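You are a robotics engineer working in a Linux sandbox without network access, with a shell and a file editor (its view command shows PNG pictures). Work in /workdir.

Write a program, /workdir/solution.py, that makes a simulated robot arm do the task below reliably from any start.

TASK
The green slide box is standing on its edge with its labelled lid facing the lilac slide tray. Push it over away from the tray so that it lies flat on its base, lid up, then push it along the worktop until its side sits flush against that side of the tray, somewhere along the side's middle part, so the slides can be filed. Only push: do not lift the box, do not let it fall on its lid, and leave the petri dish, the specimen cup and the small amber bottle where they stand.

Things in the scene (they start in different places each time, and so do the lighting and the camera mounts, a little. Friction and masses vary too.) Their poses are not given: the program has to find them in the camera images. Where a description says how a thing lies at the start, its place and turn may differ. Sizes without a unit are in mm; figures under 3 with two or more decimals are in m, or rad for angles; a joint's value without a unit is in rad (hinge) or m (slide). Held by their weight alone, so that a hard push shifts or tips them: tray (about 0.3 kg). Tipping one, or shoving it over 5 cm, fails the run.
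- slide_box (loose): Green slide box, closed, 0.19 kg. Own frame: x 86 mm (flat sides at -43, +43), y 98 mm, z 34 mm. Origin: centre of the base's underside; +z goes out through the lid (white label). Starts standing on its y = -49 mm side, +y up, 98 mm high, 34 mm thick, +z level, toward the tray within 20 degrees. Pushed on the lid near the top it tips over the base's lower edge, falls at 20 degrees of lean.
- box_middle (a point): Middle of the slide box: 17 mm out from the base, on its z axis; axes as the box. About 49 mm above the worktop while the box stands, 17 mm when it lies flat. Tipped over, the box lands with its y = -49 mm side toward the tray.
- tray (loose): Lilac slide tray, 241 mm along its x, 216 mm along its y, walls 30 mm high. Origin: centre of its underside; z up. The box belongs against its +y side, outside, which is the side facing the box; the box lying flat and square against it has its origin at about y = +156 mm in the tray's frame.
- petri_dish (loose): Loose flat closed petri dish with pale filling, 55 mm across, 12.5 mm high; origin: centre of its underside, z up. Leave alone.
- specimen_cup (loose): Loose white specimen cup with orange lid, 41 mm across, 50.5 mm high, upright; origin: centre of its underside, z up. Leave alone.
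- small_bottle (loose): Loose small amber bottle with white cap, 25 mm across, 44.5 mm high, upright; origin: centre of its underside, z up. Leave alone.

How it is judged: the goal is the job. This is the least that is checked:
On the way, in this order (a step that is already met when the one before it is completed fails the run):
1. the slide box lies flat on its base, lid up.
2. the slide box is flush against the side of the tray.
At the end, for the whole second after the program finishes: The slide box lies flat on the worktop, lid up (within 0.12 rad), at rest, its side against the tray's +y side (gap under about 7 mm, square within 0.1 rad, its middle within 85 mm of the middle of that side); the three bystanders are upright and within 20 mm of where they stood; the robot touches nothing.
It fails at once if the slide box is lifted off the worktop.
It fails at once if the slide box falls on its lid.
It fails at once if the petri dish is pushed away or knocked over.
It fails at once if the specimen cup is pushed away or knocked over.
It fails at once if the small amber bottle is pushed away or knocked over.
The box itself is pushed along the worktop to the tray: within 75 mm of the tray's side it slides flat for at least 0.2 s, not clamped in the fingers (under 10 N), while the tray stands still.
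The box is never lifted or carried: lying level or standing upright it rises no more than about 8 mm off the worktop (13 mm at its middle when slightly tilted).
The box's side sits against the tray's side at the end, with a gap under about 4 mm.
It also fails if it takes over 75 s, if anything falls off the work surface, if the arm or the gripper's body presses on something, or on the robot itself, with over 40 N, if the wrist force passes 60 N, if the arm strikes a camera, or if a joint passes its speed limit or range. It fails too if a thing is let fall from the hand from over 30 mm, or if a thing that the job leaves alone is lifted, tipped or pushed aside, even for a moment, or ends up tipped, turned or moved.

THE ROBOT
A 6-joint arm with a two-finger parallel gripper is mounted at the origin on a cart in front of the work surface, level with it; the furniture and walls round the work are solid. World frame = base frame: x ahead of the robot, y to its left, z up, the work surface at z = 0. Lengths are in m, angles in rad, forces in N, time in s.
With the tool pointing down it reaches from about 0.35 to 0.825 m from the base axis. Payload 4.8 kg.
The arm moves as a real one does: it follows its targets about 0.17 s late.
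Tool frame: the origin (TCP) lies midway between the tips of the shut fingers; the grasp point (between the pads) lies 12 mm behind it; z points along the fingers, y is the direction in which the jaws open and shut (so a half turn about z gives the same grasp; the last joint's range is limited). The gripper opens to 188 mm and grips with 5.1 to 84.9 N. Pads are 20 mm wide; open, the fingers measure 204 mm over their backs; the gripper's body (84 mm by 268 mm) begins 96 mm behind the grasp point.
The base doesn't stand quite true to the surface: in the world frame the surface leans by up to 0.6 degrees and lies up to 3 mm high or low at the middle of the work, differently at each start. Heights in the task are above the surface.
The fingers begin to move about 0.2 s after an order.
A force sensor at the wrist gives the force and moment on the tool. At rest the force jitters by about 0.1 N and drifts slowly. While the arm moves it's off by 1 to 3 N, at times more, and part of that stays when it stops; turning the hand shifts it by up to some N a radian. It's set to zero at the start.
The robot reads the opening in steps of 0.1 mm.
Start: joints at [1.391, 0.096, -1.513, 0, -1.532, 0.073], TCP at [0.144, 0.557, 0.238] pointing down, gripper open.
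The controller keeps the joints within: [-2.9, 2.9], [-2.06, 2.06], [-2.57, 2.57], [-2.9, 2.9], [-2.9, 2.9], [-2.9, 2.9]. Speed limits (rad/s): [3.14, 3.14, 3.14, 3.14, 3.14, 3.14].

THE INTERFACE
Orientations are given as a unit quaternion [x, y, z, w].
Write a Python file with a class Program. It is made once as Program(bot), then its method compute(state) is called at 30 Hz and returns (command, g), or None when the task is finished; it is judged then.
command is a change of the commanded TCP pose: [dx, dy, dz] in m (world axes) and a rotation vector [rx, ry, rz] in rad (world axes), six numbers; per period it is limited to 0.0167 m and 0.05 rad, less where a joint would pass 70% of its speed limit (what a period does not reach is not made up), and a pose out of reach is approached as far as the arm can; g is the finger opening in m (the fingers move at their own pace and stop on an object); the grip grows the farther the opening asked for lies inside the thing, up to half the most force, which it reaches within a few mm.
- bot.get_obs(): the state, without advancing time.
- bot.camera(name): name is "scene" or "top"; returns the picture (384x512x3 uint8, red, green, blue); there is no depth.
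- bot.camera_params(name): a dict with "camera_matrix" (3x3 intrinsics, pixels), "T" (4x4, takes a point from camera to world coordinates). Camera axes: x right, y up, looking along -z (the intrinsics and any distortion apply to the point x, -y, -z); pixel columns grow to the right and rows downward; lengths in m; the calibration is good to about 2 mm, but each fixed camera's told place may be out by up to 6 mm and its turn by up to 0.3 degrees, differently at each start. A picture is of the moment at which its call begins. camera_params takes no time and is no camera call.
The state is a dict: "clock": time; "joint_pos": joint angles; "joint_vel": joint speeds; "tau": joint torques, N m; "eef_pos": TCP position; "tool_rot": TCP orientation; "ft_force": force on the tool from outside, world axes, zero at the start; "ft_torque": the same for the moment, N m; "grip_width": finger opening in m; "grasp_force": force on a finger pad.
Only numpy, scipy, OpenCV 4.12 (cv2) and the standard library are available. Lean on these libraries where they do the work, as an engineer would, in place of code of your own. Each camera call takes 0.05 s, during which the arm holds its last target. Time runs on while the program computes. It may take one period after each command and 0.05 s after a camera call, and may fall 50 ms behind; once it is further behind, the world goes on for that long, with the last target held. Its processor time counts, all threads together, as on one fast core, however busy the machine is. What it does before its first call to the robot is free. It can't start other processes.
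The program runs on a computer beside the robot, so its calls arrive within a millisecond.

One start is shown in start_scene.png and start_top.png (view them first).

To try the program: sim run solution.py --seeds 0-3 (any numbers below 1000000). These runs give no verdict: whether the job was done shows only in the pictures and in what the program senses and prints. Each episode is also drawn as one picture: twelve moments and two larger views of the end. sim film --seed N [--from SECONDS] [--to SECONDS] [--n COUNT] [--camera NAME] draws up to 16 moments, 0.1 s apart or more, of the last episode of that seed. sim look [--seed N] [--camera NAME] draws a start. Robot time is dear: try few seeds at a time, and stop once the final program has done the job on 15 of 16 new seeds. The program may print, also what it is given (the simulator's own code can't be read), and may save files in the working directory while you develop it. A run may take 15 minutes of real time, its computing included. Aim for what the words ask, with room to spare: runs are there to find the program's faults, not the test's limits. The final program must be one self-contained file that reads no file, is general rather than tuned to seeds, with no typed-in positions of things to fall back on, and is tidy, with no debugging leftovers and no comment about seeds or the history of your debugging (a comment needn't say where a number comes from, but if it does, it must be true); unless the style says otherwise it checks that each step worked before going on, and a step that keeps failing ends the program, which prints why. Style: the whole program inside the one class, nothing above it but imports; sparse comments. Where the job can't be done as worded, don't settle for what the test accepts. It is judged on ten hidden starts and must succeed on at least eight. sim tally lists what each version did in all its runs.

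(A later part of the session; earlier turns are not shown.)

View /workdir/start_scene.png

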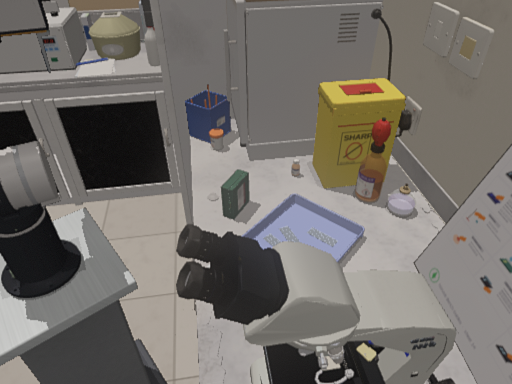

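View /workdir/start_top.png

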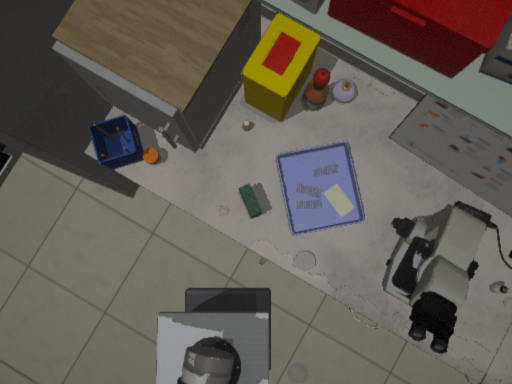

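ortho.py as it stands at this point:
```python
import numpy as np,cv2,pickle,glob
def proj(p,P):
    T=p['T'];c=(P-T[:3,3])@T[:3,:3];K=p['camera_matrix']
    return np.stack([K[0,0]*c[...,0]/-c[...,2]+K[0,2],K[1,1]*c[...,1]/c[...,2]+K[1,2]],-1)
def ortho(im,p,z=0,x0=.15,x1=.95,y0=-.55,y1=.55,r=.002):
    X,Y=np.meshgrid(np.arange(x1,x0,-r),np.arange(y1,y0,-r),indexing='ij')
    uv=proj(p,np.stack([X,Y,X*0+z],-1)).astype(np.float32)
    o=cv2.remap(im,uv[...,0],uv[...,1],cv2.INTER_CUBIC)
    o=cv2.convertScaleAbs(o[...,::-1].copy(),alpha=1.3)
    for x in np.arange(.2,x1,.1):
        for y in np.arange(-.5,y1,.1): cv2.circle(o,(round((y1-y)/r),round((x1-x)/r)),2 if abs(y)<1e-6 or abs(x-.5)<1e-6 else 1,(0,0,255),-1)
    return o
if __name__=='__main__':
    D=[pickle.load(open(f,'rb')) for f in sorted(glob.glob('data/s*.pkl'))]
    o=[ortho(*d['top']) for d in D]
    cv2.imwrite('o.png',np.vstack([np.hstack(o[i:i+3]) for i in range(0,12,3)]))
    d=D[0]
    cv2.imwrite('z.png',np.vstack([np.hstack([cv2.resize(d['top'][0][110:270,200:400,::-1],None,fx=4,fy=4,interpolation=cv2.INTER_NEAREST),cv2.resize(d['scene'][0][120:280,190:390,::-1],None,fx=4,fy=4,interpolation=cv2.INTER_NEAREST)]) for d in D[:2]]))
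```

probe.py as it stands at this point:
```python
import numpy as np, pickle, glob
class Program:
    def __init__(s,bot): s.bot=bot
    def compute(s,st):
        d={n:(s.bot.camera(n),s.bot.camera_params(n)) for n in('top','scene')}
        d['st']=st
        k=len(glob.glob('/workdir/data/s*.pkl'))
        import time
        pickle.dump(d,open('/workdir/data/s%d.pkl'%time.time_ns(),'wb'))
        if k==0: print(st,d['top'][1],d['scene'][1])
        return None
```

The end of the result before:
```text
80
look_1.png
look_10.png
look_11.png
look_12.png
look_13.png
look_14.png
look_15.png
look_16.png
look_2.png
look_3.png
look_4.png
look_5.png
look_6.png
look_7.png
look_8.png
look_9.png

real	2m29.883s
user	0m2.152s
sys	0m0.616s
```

```bash
cd /workdir; cat > col.py <<'E'
from ortho import *
D=[pickle.load(open(f,'rb')) for f in sorted(glob.glob('data/s*.pkl'))]
rows=[]
for d in D[::2]+[D[-1]]:
    im=d['top'][0][80:300,190:440].astype(np.float32)
    wb=np.median(im.reshape(-1,3)[im.reshape(-1,3).min(1)>60],0);print(wb)
    n=im/wb; r,g,b=n[...,0],n[...,1],n[...,2]; s=n.sum(2)+.05
    ch=[(g-r)/s*2,(g-(r+b)/2)*3,(b-(r+g)/2)/s*5,(b-(r+g)/2)*2]
    rows.append(np.hstack([im[...,::-1]]+[np.repeat(np.clip(40+c*255,0,255)[...,None],3,2) for c in ch]))
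cv2.imwrite('c.png',np.vstack(rows).astype(np.uint8))
E
python3 col.py
```

View /workdir/c.png

```text
[127. 120. 114.]
[132. 128. 127.]
[144. 138. 134.]
[122. 121. 124.]
[137. 134. 134.]
[127. 123. 122.]
[132. 125. 123.]
```

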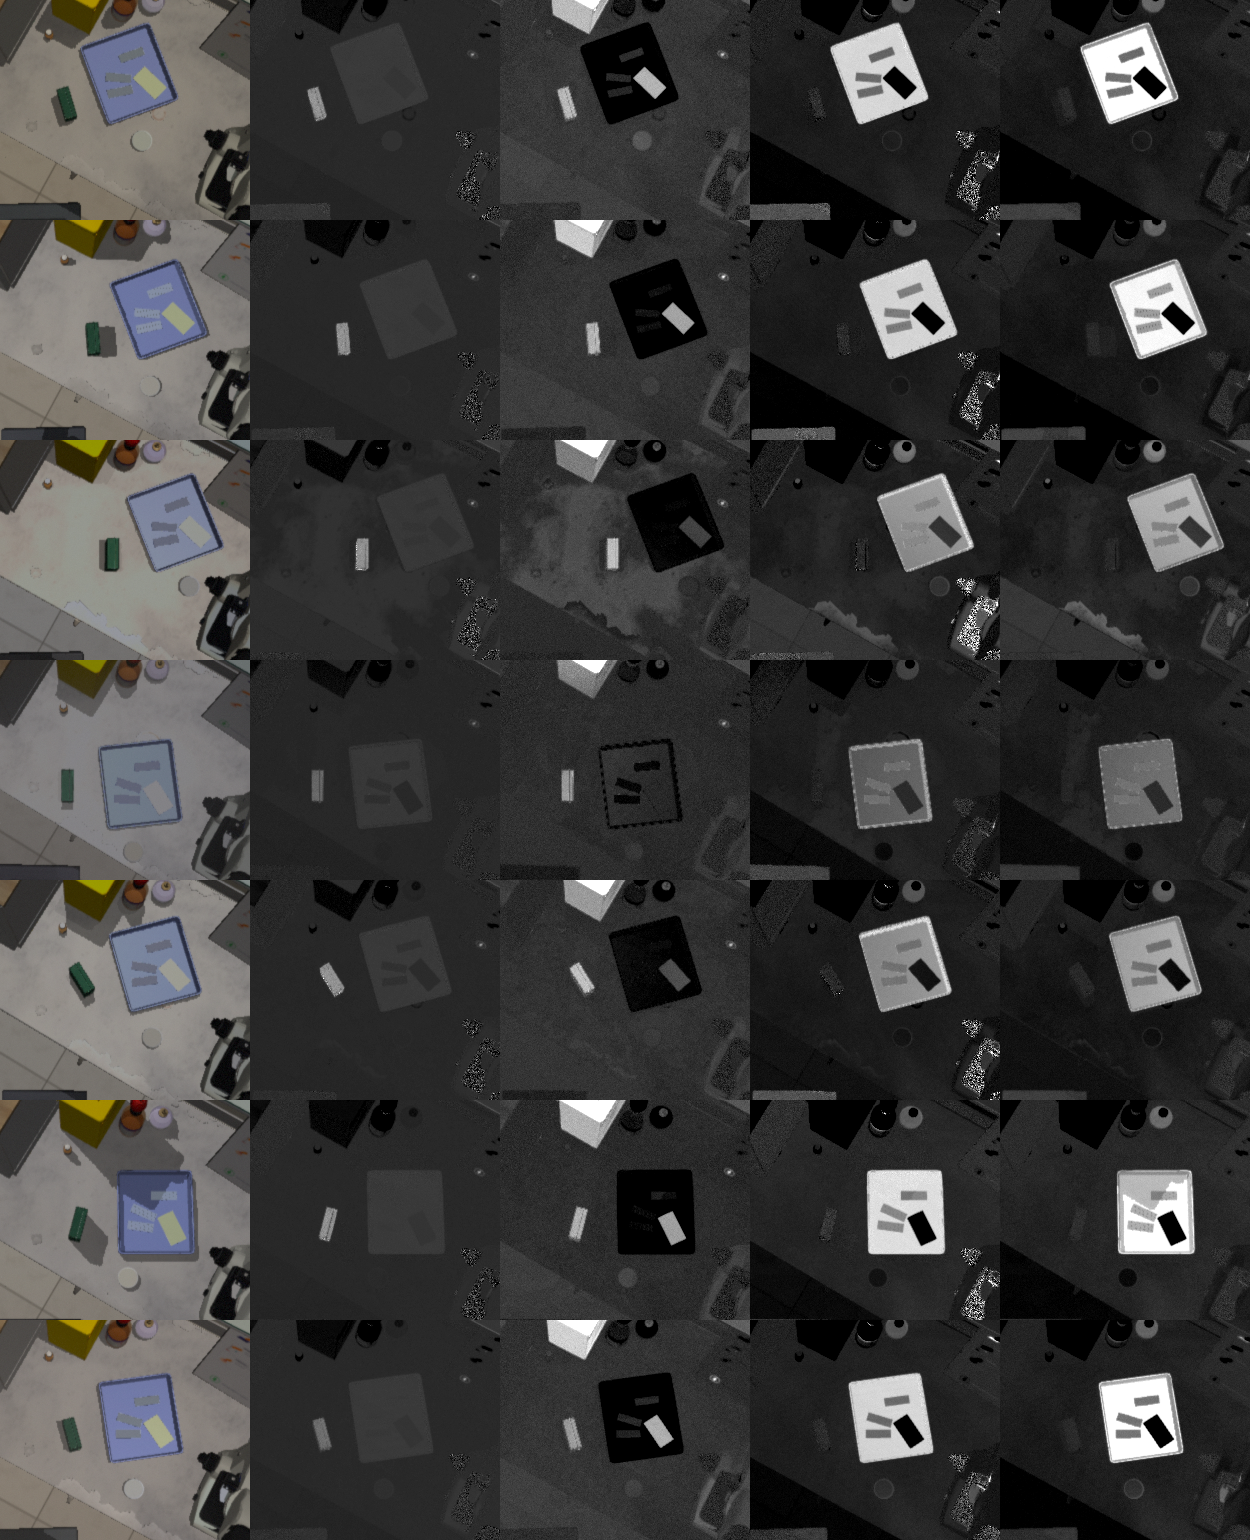

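```bash
cd /workdir; cat > vis.py <<'E'
import cv2
import numpy as np
from scipy.optimize import least_squares
class V:
    STANDING = (0.086, 0.034, 0.098)
    FLAT = (0.086, 0.098, 0.034)
    TRAY = (0.241, 0.216, 0.030)
    @staticmethod
    def axes(yaw):
        return np.array([np.cos(yaw), np.sin(yaw)]), np.array([-np.sin(yaw), np.cos(yaw)])
    @staticmethod
    def project(cam, points):
        local = (points - cam["T"][:3, 3]) @ cam["T"][:3, :3] * [1, -1, -1]
        pixels = local @ cam["camera_matrix"].T
        return pixels[:, :2] / pixels[:, 2:]
    @staticmethod
    def unproject(cam, pixels, height):
        rays = np.c_[pixels, np.ones(len(pixels))] @ np.linalg.inv(cam["camera_matrix"]).T
        rays = rays * [1, -1, -1] @ cam["T"][:3, :3].T
        eye = cam["T"][:3, 3]
        return eye[:2] + rays[:, :2] * (height - eye[2]) / rays[:, 2:]
    @staticmethod
    def scores(image):
        image = image.astype(np.float32)
        spread = image.max(2) - image.min(2)
        grey = np.median(image[(image.min(2) > 60) & (spread < 0.25 * image.max(2))], axis=0)
        r, g, b = cv2.split(image / grey)
        return g - np.maximum(r, b), b - np.maximum(r, g)
    @staticmethod
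    def outlines(score, level, min_area):
        mask = (cv2.GaussianBlur(score, (0, 0), 0.8) > level).astype(np.uint8)
        mask = cv2.morphologyEx(mask, cv2.MORPH_OPEN, np.ones((2, 2), np.uint8))
        count, labels, stats, _ = cv2.connectedComponentsWithStats(mask)
        for i in range(1, count):
            x, y, w, h, area = stats[i]
            if area < min_area:
                continue
            crop = np.s_[max(y - 4, 0):y + h + 4, max(x - 4, 0):x + w + 4]
            blob = (labels[crop] == i).astype(np.uint8)
            rim = cv2.erode(blob, np.ones((3, 3))) > cv2.erode(blob, np.ones((7, 7)))
            if not rim.any(): continue
            near = cv2.dilate(blob, np.ones((5, 5)))
            fine = cv2.resize(score[crop] * near, None, fx=4, fy=4, interpolation=cv2.INTER_LINEAR)
            inside = (fine > 0.5 * np.median(score[crop][rim])).astype(np.uint8)
            contours, _ = cv2.findContours(inside, cv2.RETR_EXTERNAL, cv2.CHAIN_APPROX_NONE)
            edge = max(contours, key=cv2.contourArea)[::3, 0]
            yield (edge + 0.5) / 4 - 0.5 + [crop[1].start, crop[0].start]
    def misfit(self, pose, cam, edge, size):
        u, v = self.axes(pose[2])
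        corners = np.array([[*(pose[:2] + a * size[0] * u + b * size[1] * v), z]
                            for a in (-0.5, 0.5) for b in (-0.5, 0.5) for z in (0, size[2])])
        pixels = self.project(cam, corners)
        hull = pixels[cv2.convexHull(pixels.astype(np.float32), returnPoints=False)[:, 0]]
        sides = np.roll(hull, -1, 0) - hull
        normals = sides[:, ::-1] * [1, -1] / np.linalg.norm(sides, axis=1, keepdims=True)
        return (edge @ normals.T - (hull * normals).sum(1)).max(1)
    def fit(self, cam, edges, size):
        best=None
        for edge in edges:
            centre, _, angle = cv2.minAreaRect(self.unproject(cam, edge, size[2] / 2).astype(np.float32))
            for yaw in np.radians([angle, angle + 90]):
                f = least_squares(self.misfit, [*centre, yaw], args=(cam, edge, size), loss="soft_l1", f_scale=0.3, x_scale=[1,1,20], max_nfev=25)
                e=np.mean(np.abs(f.fun))
                if best is None or e<best[1]: best=(f.x,e,np.median(f.fun),edge)
        return best
E
cat > survey.py <<'E'
from ortho import *
from vis import V
import time
v=V()
D=[pickle.load(open(f,'rb')) for f in sorted(glob.glob('data/s*.pkl'))]
w=lambda a:(a+np.pi/2)%np.pi-np.pi/2
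def ana(im,cam):
    g,b=v.scores(im)
    eb=list(v.outlines(g,.08,120));et=list(v.outlines(b,.05,3000))
    B=v.fit(cam,eb,v.STANDING);T=v.fit(cam,et,v.TRAY)
    B[0][2]=w(B[0][2]);T[0][2]=w(T[0][2])
    u,n=v.axes(T[0][2]);d=B[0][:2]-T[0][:2]
    return B,T,f"box {B[0][:2].round(4)} {np.degrees(B[0][2]):.1f} e{B[1]:.2f} m{B[2]:.2f} n{len(eb)} tray {T[0][:2].round(3)} {np.degrees(T[0][2]):.1f} e{T[1]:.2f} m{T[2]:.2f} n{len(et)} rel {d@u:.3f} {d@n:.3f} {np.degrees(B[0][2]-T[0][2]):.0f}"
for d in D:
    t=time.time();B,T,s=ana(*d['top']);t=time.time()-t
    im,cam=d['scene'];g,b=v.scores(im)
    from scipy.optimize import least_squares
    S=v.fit(cam,list(v.outlines(g,.06,200)),v.STANDING)
    print(s,f'{t:.2f}s scene',((S[0][:2]-B[0][:2])*1e3).round(1),np.degrees(w(S[0][2]-B[0][2])).round(1),round(S[1],2),round(S[2],2))
# looks: recover camera by PnP-free homography to a reference
ref,cam=D[1]['top']
sift=cv2.SIFT_create(contrastThreshold=.01);k0,d0=sift.detectAndCompute(cv2.cvtColor(ref,cv2.COLOR_RGB2GRAY),None)
out=[]
for f in sorted(glob.glob('looks/top*')):
    im=cv2.imread(f)[...,::-1].copy();k,dd=sift.detectAndCompute(cv2.cvtColor(im,cv2.COLOR_RGB2GRAY),None)
    m=[a for a,b in cv2.BFMatcher().knnMatch(dd,d0,k=2) if a.distance<.75*b.distance]
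    H,inl=cv2.estimateAffine2D(np.float32([k[a.queryIdx].pt for a in m]),np.float32([k0[a.trainIdx].pt for a in m]),ransacReprojThreshold=3)
    B,T,s=ana(cv2.warpAffine(im,H,(512,384)),cam);print(f[-7:-4],inl.sum(),s);out.append(np.r_[B[0],T[0],int(f[-7:-4])])
out=np.array(out);np.save('surv.npy',out)
o=ortho(ref,cam,r=.001,x0=.2,x1=.85,y0=-.55,y1=.35)
px=lambda p:(int((.35-p[1])*1e3),int((.85-p[0])*1e3))
for r in out:
    u,n=v.axes(r[2]);c=r[:2]+.066*n
    cv2.polylines(o,[np.array([px(c+a*.043*u+b*.049*n) for a,b in((1,1),(1,-1),(-1,-1),(-1,1))])],1,(0,120,0))
    p=c+.075*n;cv2.circle(o,px(p+.134*u),3,(255,0,0),-1)
    u,n=v.axes(r[5]);cv2.line(o,px(r[3:5]+.108*n+.12*u),px(r[3:5]+.108*n-.12*u),(200,0,200))
    cv2.circle(o,px(r[3:5]+.216*n+.134*u),3,(0,0,0),-1)
cv2.imwrite('o.png',o)
E
python3 survey.py
```

View /workdir/o.png

```text
box [ 0.4914 -0.1205] 12.4 e0.87 m-0.63 n2 tray [ 0.584 -0.3  ] 19.0 e0.42 m-0.40 n1 rel -0.029 0.200 -7 0.09s scene [ 7.5 -2.7] 15.1 2.5 -0.57
box [ 0.3969 -0.1543] -3.4 e0.94 m-0.97 n2 tray [ 0.049 -0.035] -81.2 e10.48 m-3.14 n2 rel 0.171 0.326 78 0.12s scene [47.2 85.7] 5.7 3.03 -0.17
box [ 0.4712 -0.1883] -1.0 e1.06 m-0.84 n2 tray [0.092 0.031] 87.2 e11.62 m-1.37 n2 rel -0.201 -0.390 -88 0.12s scene [-12.8  10.2] -32.6 4.23 -1.71
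box [ 0.4516 -0.1693] 23.2 e0.99 m-0.94 n2 tray [ 0.046 -0.003] 89.5 e10.78 m0.01 n2 rel -0.163 -0.407 -66 0.10s scene [63.5 98. ] 16.6 2.65 -0.16
box [ 0.4901 -0.2487] -8.3 e1.39 m-1.18 n1 tray [ 0.58  -0.438] 19.0 e1.02 m-0.96 n2 rel -0.024 0.208 -27 0.07s scene [-1.9  4.7] 14.7 3.36 -1.21
box [ 0.4831 -0.2118] -15.5 e1.06 m-1.09 n1 tray [ 0.495 -0.409] 1.4 e0.54 m-0.49 n2 rel -0.008 0.197 -17 0.07s scene [64.3 85.6] 5.1 3.26 -0.06
box [ 0.4465 -0.1265] 4.5 e1.14 m-0.99 n1 tray [ 0.458 -0.339] 7.7 e0.36 m0.22 n1 rel 0.017 0.212 -3 0.06s scene [ 56.4 101.9] -1.8 3.02 -0.02
box [ 0.5278 -0.0605] 16.7 e0.82 m-0.55 n1 tray [ 0.563 -0.278] 4.6 e0.23 m-0.19 n2 rel -0.017 0.220 12 0.07s scene [ 69.  112.5] 15.4 2.64 -0.19
box [ 0.5373 -0.1417] 25.1 e1.51 m-1.43 n1 tray [ 0.587 -0.356] 15.4 e0.43 m-0.39 n2 rel 0.009 0.220 10 0.07s scene [-14.7   6.3] 12.6 1.18 -0.28
box [ 0.4741 -0.2077] 4.9 e1.29 m-1.20 n1 tray [ 0.518 -0.401] 15.7 e0.78 m-0.88 n2 rel 0.010 0.198 -11 0.07s scene [70.  85.5] 16.7 3.12 -0.45
box [ 0.4767 -0.1469] -11.0 e1.22 m-0.97 n2 tray [0.094 0.028] -89.2 e11.23 m0.00 n2 rel 0.180 0.380 78 0.11s scene [-7.1  0.5] -23.9 3.62 -0.94
box [ 0.4846 -0.3948] 40.5 e1.53 m-1.32 n1 tray [0.043 0.005] -89.3 e12.06 m-0.09 n2 rel 0.405 0.436 130 0.11s scene [ 69.4 337.6] -18.9 2.82 -0.19
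Traceback (most recent call last):
  File "/workdir/survey.py", line 28, in <module>
    B,T,s=ana(cv2.warpAffine(im,H,(512,384)),cam);print(f[-7:-4],inl.sum(),s);out.append(np.r_[B[0],T[0],int(f[-7:-4])])
          ~~~^^^^^^^^^^^^^^^^^^^^^^^^^^^^^^^^^^^^
  File "/workdir/survey.py", line 11, in ana
    B[0][2]=w(B[0][2]);T[0][2]=w(T[0][2])
              ~^^^
TypeError: 'NoneType' object is not subscriptable
```

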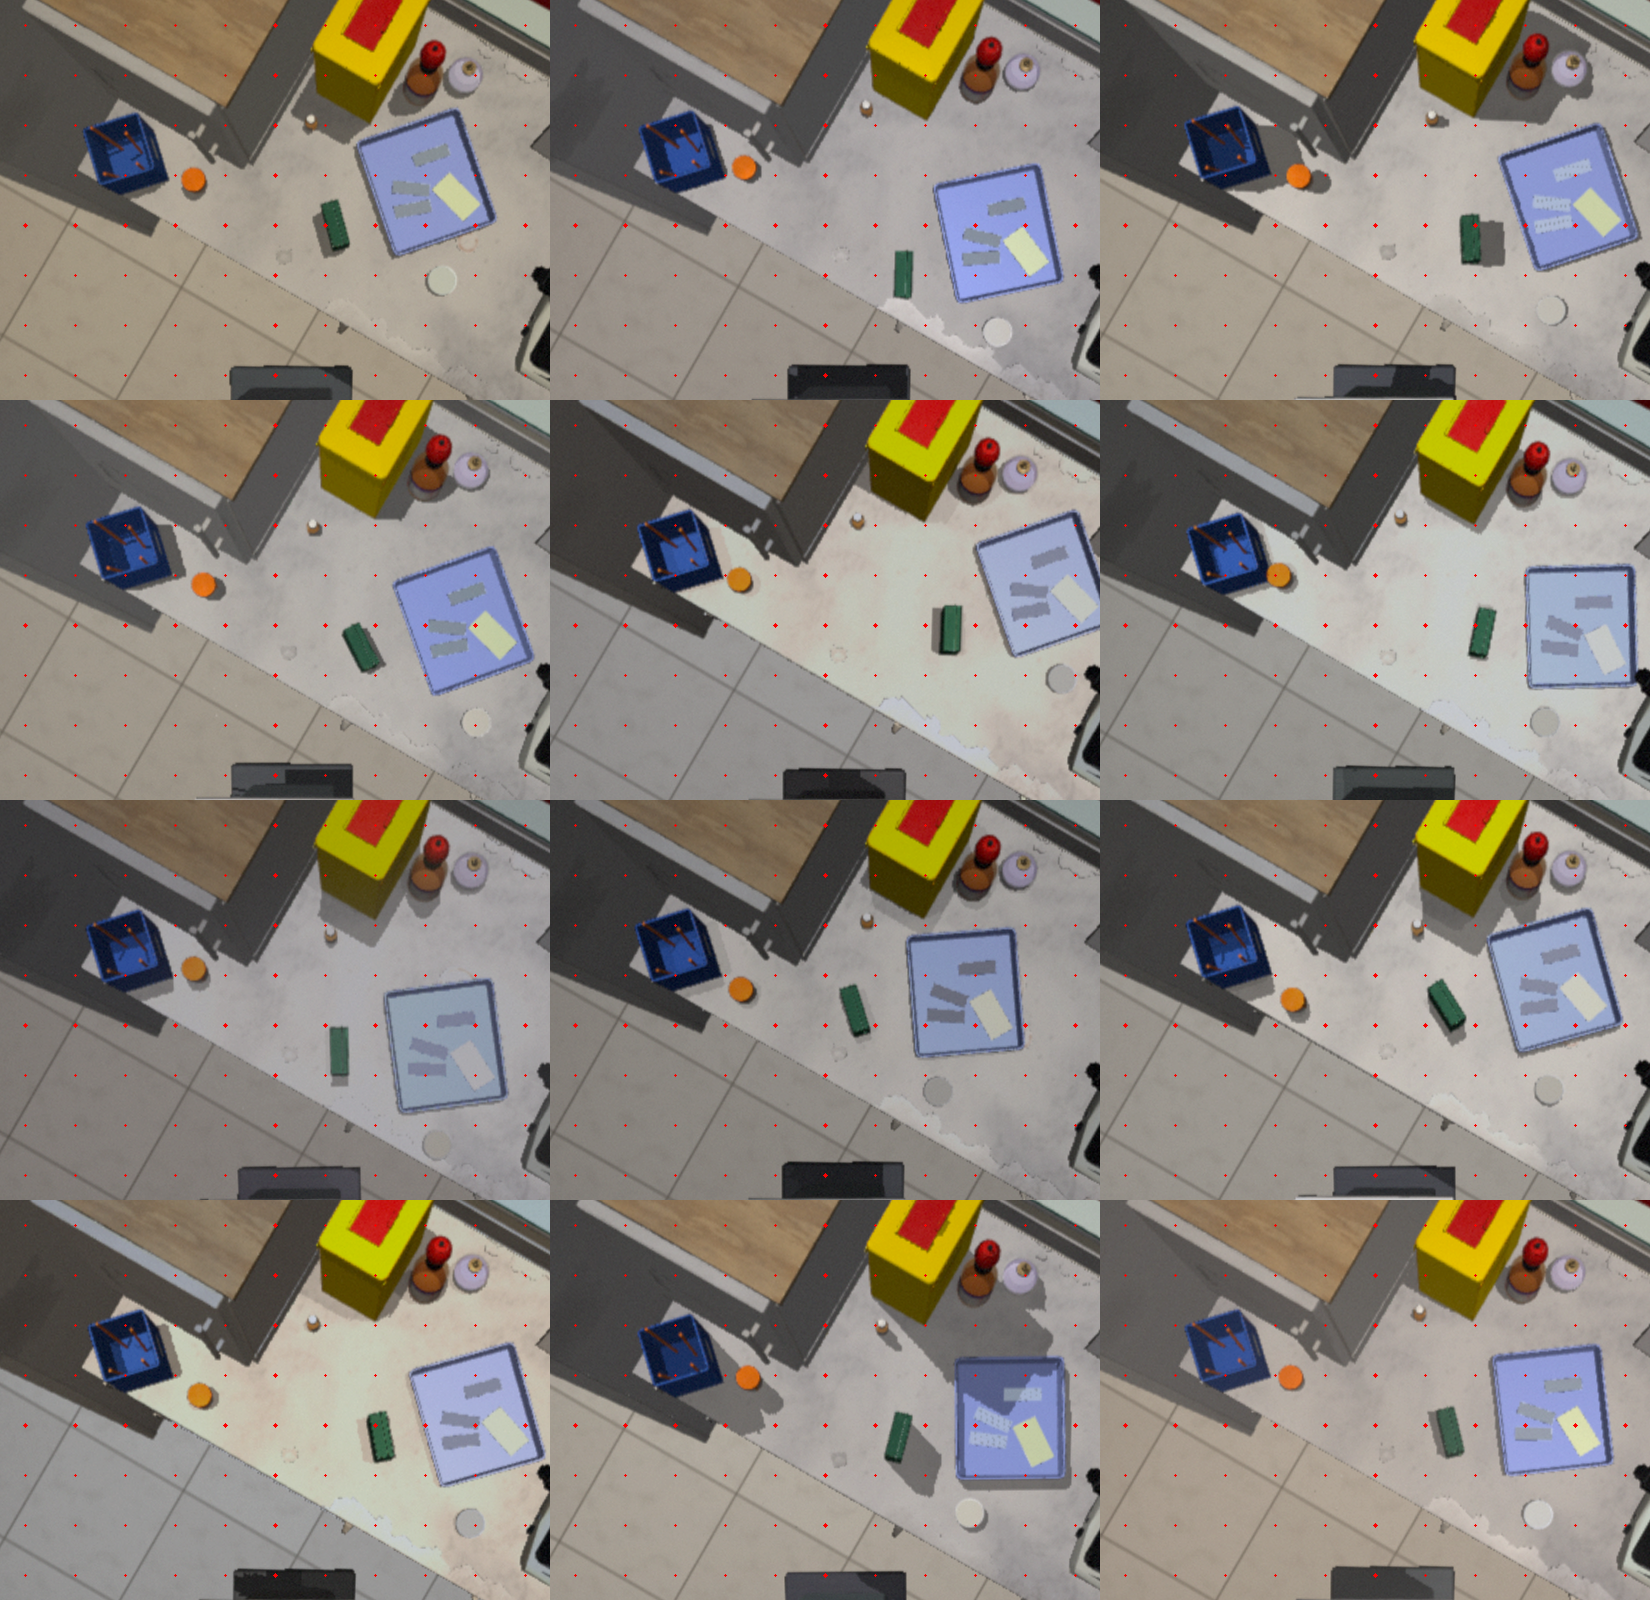

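```bash
cd /workdir; python3 - <<'E'
s=open('vis.py').read()
a=s.index('    @staticmethod\n    def scores');b=s.index('    def misfit')
s=s[:a]+'''    @staticmethod
    def tints(image):
        image = image.astype(np.float32)
        pale = image[(image.min(2) > np.median(image)) & (np.ptp(image, axis=2) < 0.2 * image.max(2))]
        r, g, b = cv2.split(image / np.median(pale, axis=0))
        total = r + g + b + 0.3
        return (g - np.maximum(r, b)) / total, (b - (r + g) / 2) / total
    @staticmethod
    def blobs(tint, level, min_area):
        mask = (cv2.GaussianBlur(tint, (0, 0), 0.7) > level).astype(np.uint8)
        mask = cv2.morphologyEx(mask, cv2.MORPH_OPEN, np.ones((3, 3)))
        for contour in cv2.findContours(mask, cv2.RETR_EXTERNAL, cv2.CHAIN_APPROX_NONE)[0]:
            if cv2.contourArea(contour) > min_area:
                x, y, w, h = cv2.boundingRect(contour)
                crop = np.s_[max(y - 8, 0):y + h + 8, max(x - 8, 0):x + w + 8]
                yield crop, cv2.fillPoly(np.zeros_like(mask), [contour], 1)[crop]
    @staticmethod
    def outline(values, crop, blob):
        values = np.atleast_3d(values[crop]).astype(np.float32)
        core = cv2.erode(blob, np.ones((3, 3)))
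        outside = 1 - cv2.dilate(blob, np.ones((3, 3)))
        fore, back = (gaussian_filter(values * m[..., None], (1, 1, 0))
                      / (gaussian_filter(m.astype(float), 1)[..., None] + 1e-9) for m in (core, outside))
        cover = ((values - back) * (fore - back)).sum(2) / (((fore - back) ** 2).sum(2) + 1e-9)
        cover = np.where(core, 1, np.where(outside, 0, cover.clip(0, 1)))
        fine = (cv2.resize(cover, None, fx=6, fy=6) > 0.5).astype(np.uint8)
        edge = max(cv2.findContours(fine, cv2.RETR_EXTERNAL, cv2.CHAIN_APPROX_NONE)[0], key=len)[::5, 0]
        return (edge + 0.5) / 6 - 0.5 + [crop[1].start, crop[0].start]
    def box_edges(self,im):
        return [self.outline(im,*b) for b in self.blobs(self.tints(im)[0],.025,150)]
    def tray_edges(self,im):
        t=self.tints(im)[1]
        return [self.outline(t,*b) for b in self.blobs(t,.03,3000)]
'''+s[b:]
s=s.replace('from scipy.optimize','from scipy.ndimage import gaussian_filter\nfrom scipy.optimize')
open('vis.py','w').write(s)
s=open('survey.py').read()
s=s.replace("    g,b=v.scores(im)\n    eb=list(v.outlines(g,.08,120));et=list(v.outlines(b,.05,3000))","    eb=v.box_edges(im);et=v.tray_edges(im)")
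s=s.replace(";g,b=v.scores(im)","").replace("list(v.outlines(g,.06,200))","v.box_edges(im)")
open('survey.py','w').write(s)
E
python3 survey.py
```

View /workdir/o.png

```text
box [ 0.4928 -0.1194] 15.2 e0.13 m0.02 n1 tray [ 0.584 -0.3  ] 19.0 e0.53 m-0.52 n1 rel -0.027 0.200 -4 0.10s scene [ 5.2 -4.8] 10.4 2.57 -0.45
box [ 0.3974 -0.1545] -2.1 e0.15 m-0.09 n1 tray [ 0.481 -0.343] 11.7 e0.33 m-0.37 n1 rel -0.044 0.202 -14 0.09s scene [-2.2  4.1] -22.7 3.93 -0.53
box [ 0.4657 -0.1877] 2.4 e0.17 m0.01 n1 tray [ 0.553 -0.383] 18.4 e0.42 m-0.54 n1 rel -0.021 0.213 -16 0.09s scene [-8.6  2.7] 6.6 3.21 -0.71
box [ 0.449  -0.1687] 27.3 e0.24 m0.08 n1 tray [ 0.506 -0.373] 19.7 e0.48 m-0.60 n1 rel 0.015 0.212 8 0.09s scene [ 68.8 103. ] 17.7 2.51 -0.12
box [ 0.4831 -0.2463] -2.2 e0.18 m-0.10 n1 tray [ 0.58  -0.437] 18.9 e0.91 m-0.95 n2 rel -0.030 0.212 -21 0.12s scene [ 1.8 -0.6] 6.2 3.35 -0.78
box [ 0.4787 -0.2097] -11.4 e0.12 m-0.02 n1 tray [ 0.495 -0.408] 1.3 e0.67 m-0.64 n1 rel -0.012 0.199 -13 0.09s scene [70.5 85.8] 1.0 3.11 -0.01
box [ 0.4435 -0.1288] 1.1 e0.19 m-0.02 n1 tray [ 0.457 -0.338] 7.7 e0.32 m-0.25 n1 rel 0.014 0.209 -7 0.09s scene [2.5 7.1] 2.5 3.04 -0.09
box [ 0.5207 -0.0614] 17.2 e0.30 m0.19 n1 tray [ 0.562 -0.277] 4.6 e0.39 m-0.36 n1 rel -0.024 0.219 13 0.08s scene [ 77.1 116.7] 14.4 2.5 -0.1
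box [ 0.5307 -0.1414] 31.8 e0.22 m-0.17 n1 tray [ 0.587 -0.355] 15.3 e0.52 m-0.53 n1 rel 0.002 0.221 17 0.08s scene [-11.1   7. ] 9.4 1.26 -0.23
box [ 0.47   -0.2066] 10.8 e0.18 m0.06 n2 tray [ 0.518 -0.4  ] 15.7 e0.53 m-0.63 n2 rel 0.006 0.200 -5 0.12s scene [2.1 0.6] 20.1 3.44 -0.35
box [ 0.4682 -0.1449] -14.2 e0.18 m-0.05 n1 tray [ 0.512 -0.366] 0.7 e0.48 m-0.40 n1 rel -0.041 0.221 -15 0.08s scene [ 0.4 -2.6] 0.6 3.49 -0.92
box [ 0.4802 -0.1484] 13.5 e0.20 m-0.06 n1 tray [ 0.528 -0.352] 6.3 e0.48 m-0.47 n1 rel -0.025 0.207 7 0.09s scene [ 69.6 116.5] 66.0 3.55 0.52
100 147 box [ 0.4938 -0.1922] 12.9 e1.35 m-1.34 n1 tray [ 0.474 -0.401] 1.5 e0.30 m-0.18 n1 rel 0.026 0.208 11
101 175 box [ 0.4518 -0.1301] 5.6 e0.28 m0.26 n1 tray [ 0.528 -0.342] 12.0 e0.16 m-0.05 n1 rel -0.030 0.223 -6
102 223 box [ 0.511  -0.1986] 7.7 e0.72 m-0.48 n1 tray [ 0.531 -0.4  ] 6.0 e0.39 m-0.42 n1 rel 0.001 0.203 2
103 240 box [ 0.3993 -0.1612] -11.8 e0.12 m0.03 n1 tray [ 0.467 -0.342] 8.0 e0.43 m-0.40 n1 rel -0.041 0.189 -20
104 186 box [ 0.5358 -0.1792] -1.4 e0.24 m-0.20 n1 tray [ 0.57  -0.392] 2.7 e0.47 m-0.44 n1 rel -0.024 0.214 -4
105 161 box [ 0.4805 -0.2172] 11.7 e0.20 m0.01 n1 tray [ 0.536 -0.403] 10.4 e0.46 m-0.45 n1 rel -0.021 0.192 1
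106 130 box [ 0.5657 -0.2659] -3.9 e0.28 m-0.26 n1 tray [ 0.587 -0.444] 11.4 e0.74 m-0.43 n1 rel 0.015 0.179 -15
107 163 box [ 0.521  -0.1234] 33.8 e0.20 m-0.19 n1 tray [ 0.579 -0.302] 14.8 e0.57 m-0.56 n1 rel -0.010 0.188 19
108 157 box [ 0.4811 -0.1455] 22.5 e0.17 m-0.03 n1 tray [ 0.532 -0.328] 7.3 e0.33 m-0.29 n1 rel -0.027 0.188 15
109 198 box [ 0.5587 -0.1708] 7.2 e0.27 m-0.07 n1 tray [ 0.59  -0.357] 6.9 e1.19 m-1.06 n1 rel -0.009 0.189 0
110 194 box [ 0.4747 -0.1068] 17.7 e0.24 m-0.21 n1 tray [ 0.54  -0.318] 10.1 e0.43 m-0.39 n1 rel -0.027 0.219 8
111 121 box [ 0.4954 -0.2559] 31.7 e0.33 m-0.30 n1 tray [ 0.533 -0.442] 13.2 e0.49 m-0.67 n1 rel 0.006 0.190 19
112 195 box [ 0.4809 -0.1879] -9.7 e0.15 m-0.03 n1 tray [ 0.526 -0.393] 0.5 e0.31 m-0.26 n1 rel -0.044 0.205 -10
113 224 box [ 0.4564 -0.2308] -1.2 e0.44 m-0.43 n1 tray [ 0.526 -0.444] 12.4 e0.56 m-0.71 n1 rel -0.022 0.224 -14
114 182 box [ 0.4567 -0.2605] 29.5 e0.32 m-0.28 n1 tray [ 0.529 -0.438] 10.4 e0.70 m-0.73 n1 rel -0.039 0.188 19
115 236 box [ 0.4211 -0.1486] 13.0 e0.30 m0.08 n1 tray [ 0.517 -0.316] 16.3 e0.53 m-0.49 n1 rel -0.045 0.188 -3
116 226 box [ 0.4534 -0.0937] 20.7 e0.23 m-0.06 n1 tray [ 0.535 -0.286] 19.0 e0.37 m-0.33 n1 rel -0.014 0.209 2
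117 154 box [ 0.4936 -0.2132] -3.2 e0.39 m-0.39 n1 tray [ 0.499 -0.399] 0.8 e0.45 m-0.43 n1 rel -0.003 0.186 -4
118 246 box [ 0.5221 -0.1449] 21.4 e0.22 m-0.18 n1 tray [ 0.545 -0.33 ] 4.3 e0.44 m-0.40 n1 rel -0.009 0.186 17
119 191 box [ 0.4756 -0.209 ] -16.4 e0.18 m-0.07 n1 tray [ 0.49  -0.394] 2.9 e0.64 m-0.60 n1 rel -0.005 0.185 -19
120 256 box [ 0.525  -0.2553] 7.6 e0.29 m-0.27 n1 tray [ 0.581 -0.444] 15.3 e0.80 m-0.81 n1 rel -0.004 0.197 -8
121 136 box [ 0.5436 -0.1862] 6.6 e0.51 m-0.21 n1 tray [ 0.599 -0.397] 11.9 e0.31 m-0.24 n1 rel -0.011 0.218 -5
122 171 box [ 0.49  -0.211] 17.4 e1.59 m-1.62 n1 tray [ 0.562 -0.382] 16.9 e0.42 m-0.31 n1 rel -0.019 0.185 1
123 139 box [ 0.516  -0.2383] -5.1 e0.19 m-0.13 n1 tray [ 0.565 -0.443] 6.6 e0.86 m-0.60 n1 rel -0.026 0.209 -12
124 227 box [ 0.4709 -0.179 ] 17.7 e0.26 m-0.23 n1 tray [ 0.532 -0.394] 14.8 e0.38 m-0.35 n1 rel -0.004 0.223 3
125 182 box [ 0.5451 -0.1488] 17.9 e0.67 m-0.17 n2 tray [ 0.585 -0.365] 3.5 e0.37 m-0.33 n1 rel -0.026 0.218 14
126 213 box [ 0.4658 -0.0969] 37.4 e0.22 m-0.08 n1 tray [ 0.561 -0.263] 19.7 e0.37 m-0.32 n1 rel -0.033 0.188 18
127 275 box [ 0.5043 -0.1711] 29.9 e0.50 m-0.47 n1 tray [ 0.592 -0.362] 18.3 e0.38 m-0.33 n1 rel -0.023 0.209 12
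128 209 box [ 0.4749 -0.2061] 21.7 e0.20 m-0.14 n1 tray [ 0.541 -0.406] 8.4 e0.53 m-0.51 n1 rel -0.036 0.208 13
129 156 box [ 0.435  -0.1508] 11.5 e0.29 m0.28 n1 tray [ 0.503 -0.358] 18.0 e0.20 m-0.08 n1 rel -0.001 0.218 -6
130 166 box [ 0.4766 -0.2342] -12.5 e0.17 m0.05 n1 tray [ 0.532 -0.432] 3.9 e0.64 m-0.60 n1 rel -0.042 0.201 -16
131 132 box [ 0.5322 -0.1757] 5.4 e0.19 m0.14 n1 tray [ 0.586 -0.398] 3.4 e0.30 m-0.17 n1 rel -0.041 0.225 2
132 169 box [ 0.4606 -0.2129] 35.3 e0.20 m-0.10 n1 tray [ 0.516 -0.415] 18.0 e0.54 m-0.68 n1 rel 0.010 0.209 17
133 149 box [ 0.4962 -0.1649] 24.9 e0.82 m-0.52 n1 tray [ 0.539 -0.352] 11.5 e0.54 m-0.53 n1 rel -0.005 0.192 13
134 197 box [ 0.4386 -0.2221] 23.1 e1.54 m-1.47 n1 tray [ 0.521 -0.42 ] 15.5 e0.44 m-0.51 n1 rel -0.026 0.213 8
135 158 box [ 0.4935 -0.2169] 19.8 e0.39 m-0.18 n1 tray [ 0.586 -0.387] 19.5 e0.53 m-0.47 n1 rel -0.031 0.191 0
136 255 box [ 0.5062 -0.1393] 17.4 e0.68 m-0.34 n1 tray [ 0.579 -0.331] 15.1 e0.53 m-0.48 n1 rel -0.020 0.204 2
137 216 box [ 0.5201 -0.2401] 6.3 e0.20 m-0.15 n1 tray [ 0.582 -0.433] 12.6 e1.00 m-0.98 n1 rel -0.018 0.202 -6
138 187 box [ 0.5142 -0.1089] 5.7 e0.64 m-0.23 n1 tray [ 0.569 -0.305] 18.8 e0.66 m-0.62 n1 rel 0.012 0.204 -13
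139 200 box [ 0.4987 -0.1384] -9.2 e0.24 m-0.03 n1 tray [ 0.496 -0.326] 1.4 e0.21 m-0.13 n1 rel 0.008 0.187 -11
140 191 box [ 0.4974 -0.1455] -6.7 e0.19 m-0.04 n1 tray [ 0.526 -0.351] 4.4 e0.37 m-0.33 n1 rel -0.013 0.207 -11
141 177 box [ 0.5096 -0.1437] -4.8 e0.14 m-0.11 n1 tray [ 0.539 -0.35 ] 3.7 e0.46 m-0.42 n1 rel -0.016 0.208 -8
142 201 box [ 0.4939 -0.1424] 9.7 e0.30 m-0.10 n1 tray [ 0.568 -0.35 ] 19.5 e0.65 m-0.63 n1 rel -0.001 0.220 -10
143 245 box [ 0.4594 -0.1887] -1.7 e0.15 m0.06 n1 tray [ 0.516 -0.401] 13.4 e0.48 m-0.47 n1 rel -0.006 0.219 -15
144 196 box [ 0.549  -0.2051] 14.1 e0.91 m-0.53 n1 tray [ 0.579 -0.389] 2.1 e0.57 m-0.60 n1 rel -0.024 0.185 12
145 172 box [ 0.5554 -0.223 ] 14.5 e0.21 m-0.16 n1 tray [ 0.56  -0.431] 6.1 e0.76 m-0.73 n1 rel 0.017 0.207 8
146 162 box [ 0.5275 -0.124 ] 16.5 e0.65 m-0.14 n1 tray [ 0.539 -0.314] 7.1 e0.31 m-0.15 n1 rel 0.012 0.190 9
147 193 box [ 0.5388 -0.134 ] 19.2 e0.21 m0.08 n1 tray [ 0.574 -0.327] 11.2 e0.39 m-0.35 n1 rel 0.003 0.196 8
148 193 box [ 0.449  -0.1491] 1.8 e0.13 m-0.04 n1 tray [ 0.524 -0.361] 13.3 e0.30 m-0.26 n1 rel -0.024 0.224 -11
149 238 box [ 0.4172 -0.1547] 34.3 e0.24 m-0.15 n1 tray [ 0.479 -0.338] 14.7 e0.29 m-0.27 n1 rel -0.013 0.193 20
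150 223 box [ 0.4501 -0.1844] -9.4 e0.19 m-0.10 n1 tray [ 0.482 -0.397] 6.6 e0.79 m-0.74 n1 rel -0.007 0.215 -16
151 102 box [ 0.5278 -0.1812] 28.5 e0.53 m-0.52 n1 tray [ 0.587 -0.377] 13.6 e0.49 m-0.44 n1 rel -0.011 0.204 15
152 267 box [ 0.4695 -0.144 ] 6.0 e0.21 m0.02 n1 tray [ 0.525 -0.352] 11.0 e0.57 m-0.62 n1 rel -0.015 0.214 -5
153 189 box [ 0.4785 -0.1384] 20.4 e0.29 m-0.16 n1 tray [ 0.564 -0.345] 17.3 e0.44 m-0.42 n1 rel -0.021 0.222 3
154 97 box [ 0.4594 -0.1779] 19.2 e0.16 m0.01 n1 tray [ 0.459 -0.366] 4.3 e0.39 m-0.35 n1 rel 0.014 0.188 15
155 195 box [ 0.4853 -0.1097] 27.9 e0.18 m-0.06 n1 tray [ 0.559 -0.313] 12.7 e0.59 m-0.57 n1 rel -0.027 0.214 15
156 118 box [ 0.4064 -0.1269] -6.5 e0.19 m-0.14 n2 tray [ 0.466 -0.335] 13.3 e0.36 m-0.29 n1 rel -0.010 0.217 -20
157 176 box [ 0.4719 -0.1191] 12.8 e0.26 m0.21 n1 tray [ 0.512 -0.339] 4.0 e0.20 m-0.03 n1 rel -0.024 0.222 9
158 209 box [ 0.5392 -0.1741] 24.0 e1.69 m-1.56 n1 tray [ 0.571 -0.396] 11.9 e0.52 m-0.49 n1 rel 0.015 0.224 12
159 193 box [ 0.5343 -0.2039] 21.4 e0.37 m-0.33 n1 tray [ 0.536 -0.405] 5.9 e0.41 m-0.36 n1 rel 0.019 0.200 15
160 220 box [ 0.4531 -0.1688] -7.0 e0.11 m0.00 n1 tray [ 0.509 -0.361] 12.8 e0.53 m-0.51 n1 rel -0.012 0.200 -20
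161 233 box [ 0.5278 -0.1205] -5.3 e0.23 m-0.00 n1 tray [ 0.559 -0.309] 5.4 e0.36 m-0.31 n1 rel -0.013 0.191 -11
162 147 box [ 0.4633 -0.232 ] 4.4 e0.14 m-0.08 n1 tray [ 0.569 -0.42 ] 16.4 e0.39 m-0.46 n1 rel -0.049 0.210 -12
163 150 box [ 0.4858 -0.2651] -1.5 e0.26 m-0.22 n1 tray [ 0.573 -0.445] 18.6 e0.47 m-0.44 n1 rel -0.026 0.199 -20
164 200 box [ 0.4237 -0.1075] -16.0 e0.18 m-0.01 n1 tray [ 0.476 -0.329] 3.2 e0.22 m-0.17 n1 rel -0.040 0.224 -19
165 185 box [ 0.4675 -0.1321] 37.7 e0.73 m-0.58 n1 tray [ 0.516 -0.315] 19.1 e0.40 m-0.37 n1 rel 0.014 0.189 19
166 212 box [ 0.4828 -0.1305] 26.2 e0.16 m-0.06 n1 tray [ 0.531 -0.324] 13.2 e0.38 m-0.42 n1 rel -0.003 0.199 13
167 221 box [ 0.4925 -0.1646] 14.9 e0.23 m-0.20 n1 tray [ 0.497 -0.364] 3.1 e0.34 m-0.34 n1 rel 0.007 0.200 12
168 118 box [ 0.494  -0.2528] 13.1 e0.24 m-0.21 n1 tray [ 0.528 -0.437] 10.8 e0.50 m-0.40 n1 rel 0.001 0.188 2
169 209 box [ 0.4598 -0.2089] 21.9 e0.44 m-0.39 n1 tray [ 0.536 -0.388] 14.0 e0.66 m-0.62 n3 rel -0.030 0.193 8
170 189 box [ 0.4116 -0.1615] 1.4 e0.15 m-0.02 n1 tray [ 0.523 -0.36 ] 19.5 e0.41 m-0.42 n1 rel -0.038 0.224 -18
171 125 box [ 0.5003 -0.1084] 3.0 e0.55 m-0.06 n1 tray [ 0.509 -0.313] 5.8 e0.41 m-0.37 n1 rel 0.012 0.204 -3
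172 143 box [ 0.5219 -0.194 ] 8.4 e0.17 m0.04 n1 tray [ 0.562 -0.391] 6.4 e0.41 m-0.35 n1 rel -0.018 0.200 2
173 218 box [ 0.4228 -0.1454] -1.4 e0.98 m-0.07 n1 tray [ 0.485 -0.35 ] 9.7 e0.17 m-0.10 n1 rel -0.026 0.212 -11
174 142 box [ 0.5145 -0.1982] 21.7 e1.18 m-0.92 n1 tray [ 0.575 -0.399] 8.0 e0.33 m-0.27 n1 rel -0.032 0.208 14
175 221 box [ 0.4831 -0.2017] -10.3 e0.21 m-0.02 n1 tray [ 0.528 -0.398] 0.9 e0.42 m-0.42 n1 rel -0.042 0.197 -11
176 238 box [ 0.5088 -0.2076] 36.3 e0.27 m-0.15 n1 tray [ 0.579 -0.407] 17.5 e0.37 m-0.44 n1 rel -0.007 0.212 19
177 149 box [ 0.5274 -0.1891] 24.8 e1.13 m-0.63 n1 tray [ 0.555 -0.378] 11.1 e0.47 m-0.59 n1 rel 0.010 0.191 14
178 131 box [ 0.4896 -0.2619] 24.1 e0.36 m-0.31 n1 tray [ 0.569 -0.448] 18.5 e0.47 m-0.29 n1 rel -0.016 0.202 6
179 147 box [ 0.5418 -0.1116] 17.3 e0.12 m-0.09 n1 tray [ 0.549 -0.302] 2.6 e0.30 m-0.23 n1 rel 0.002 0.190 15
```

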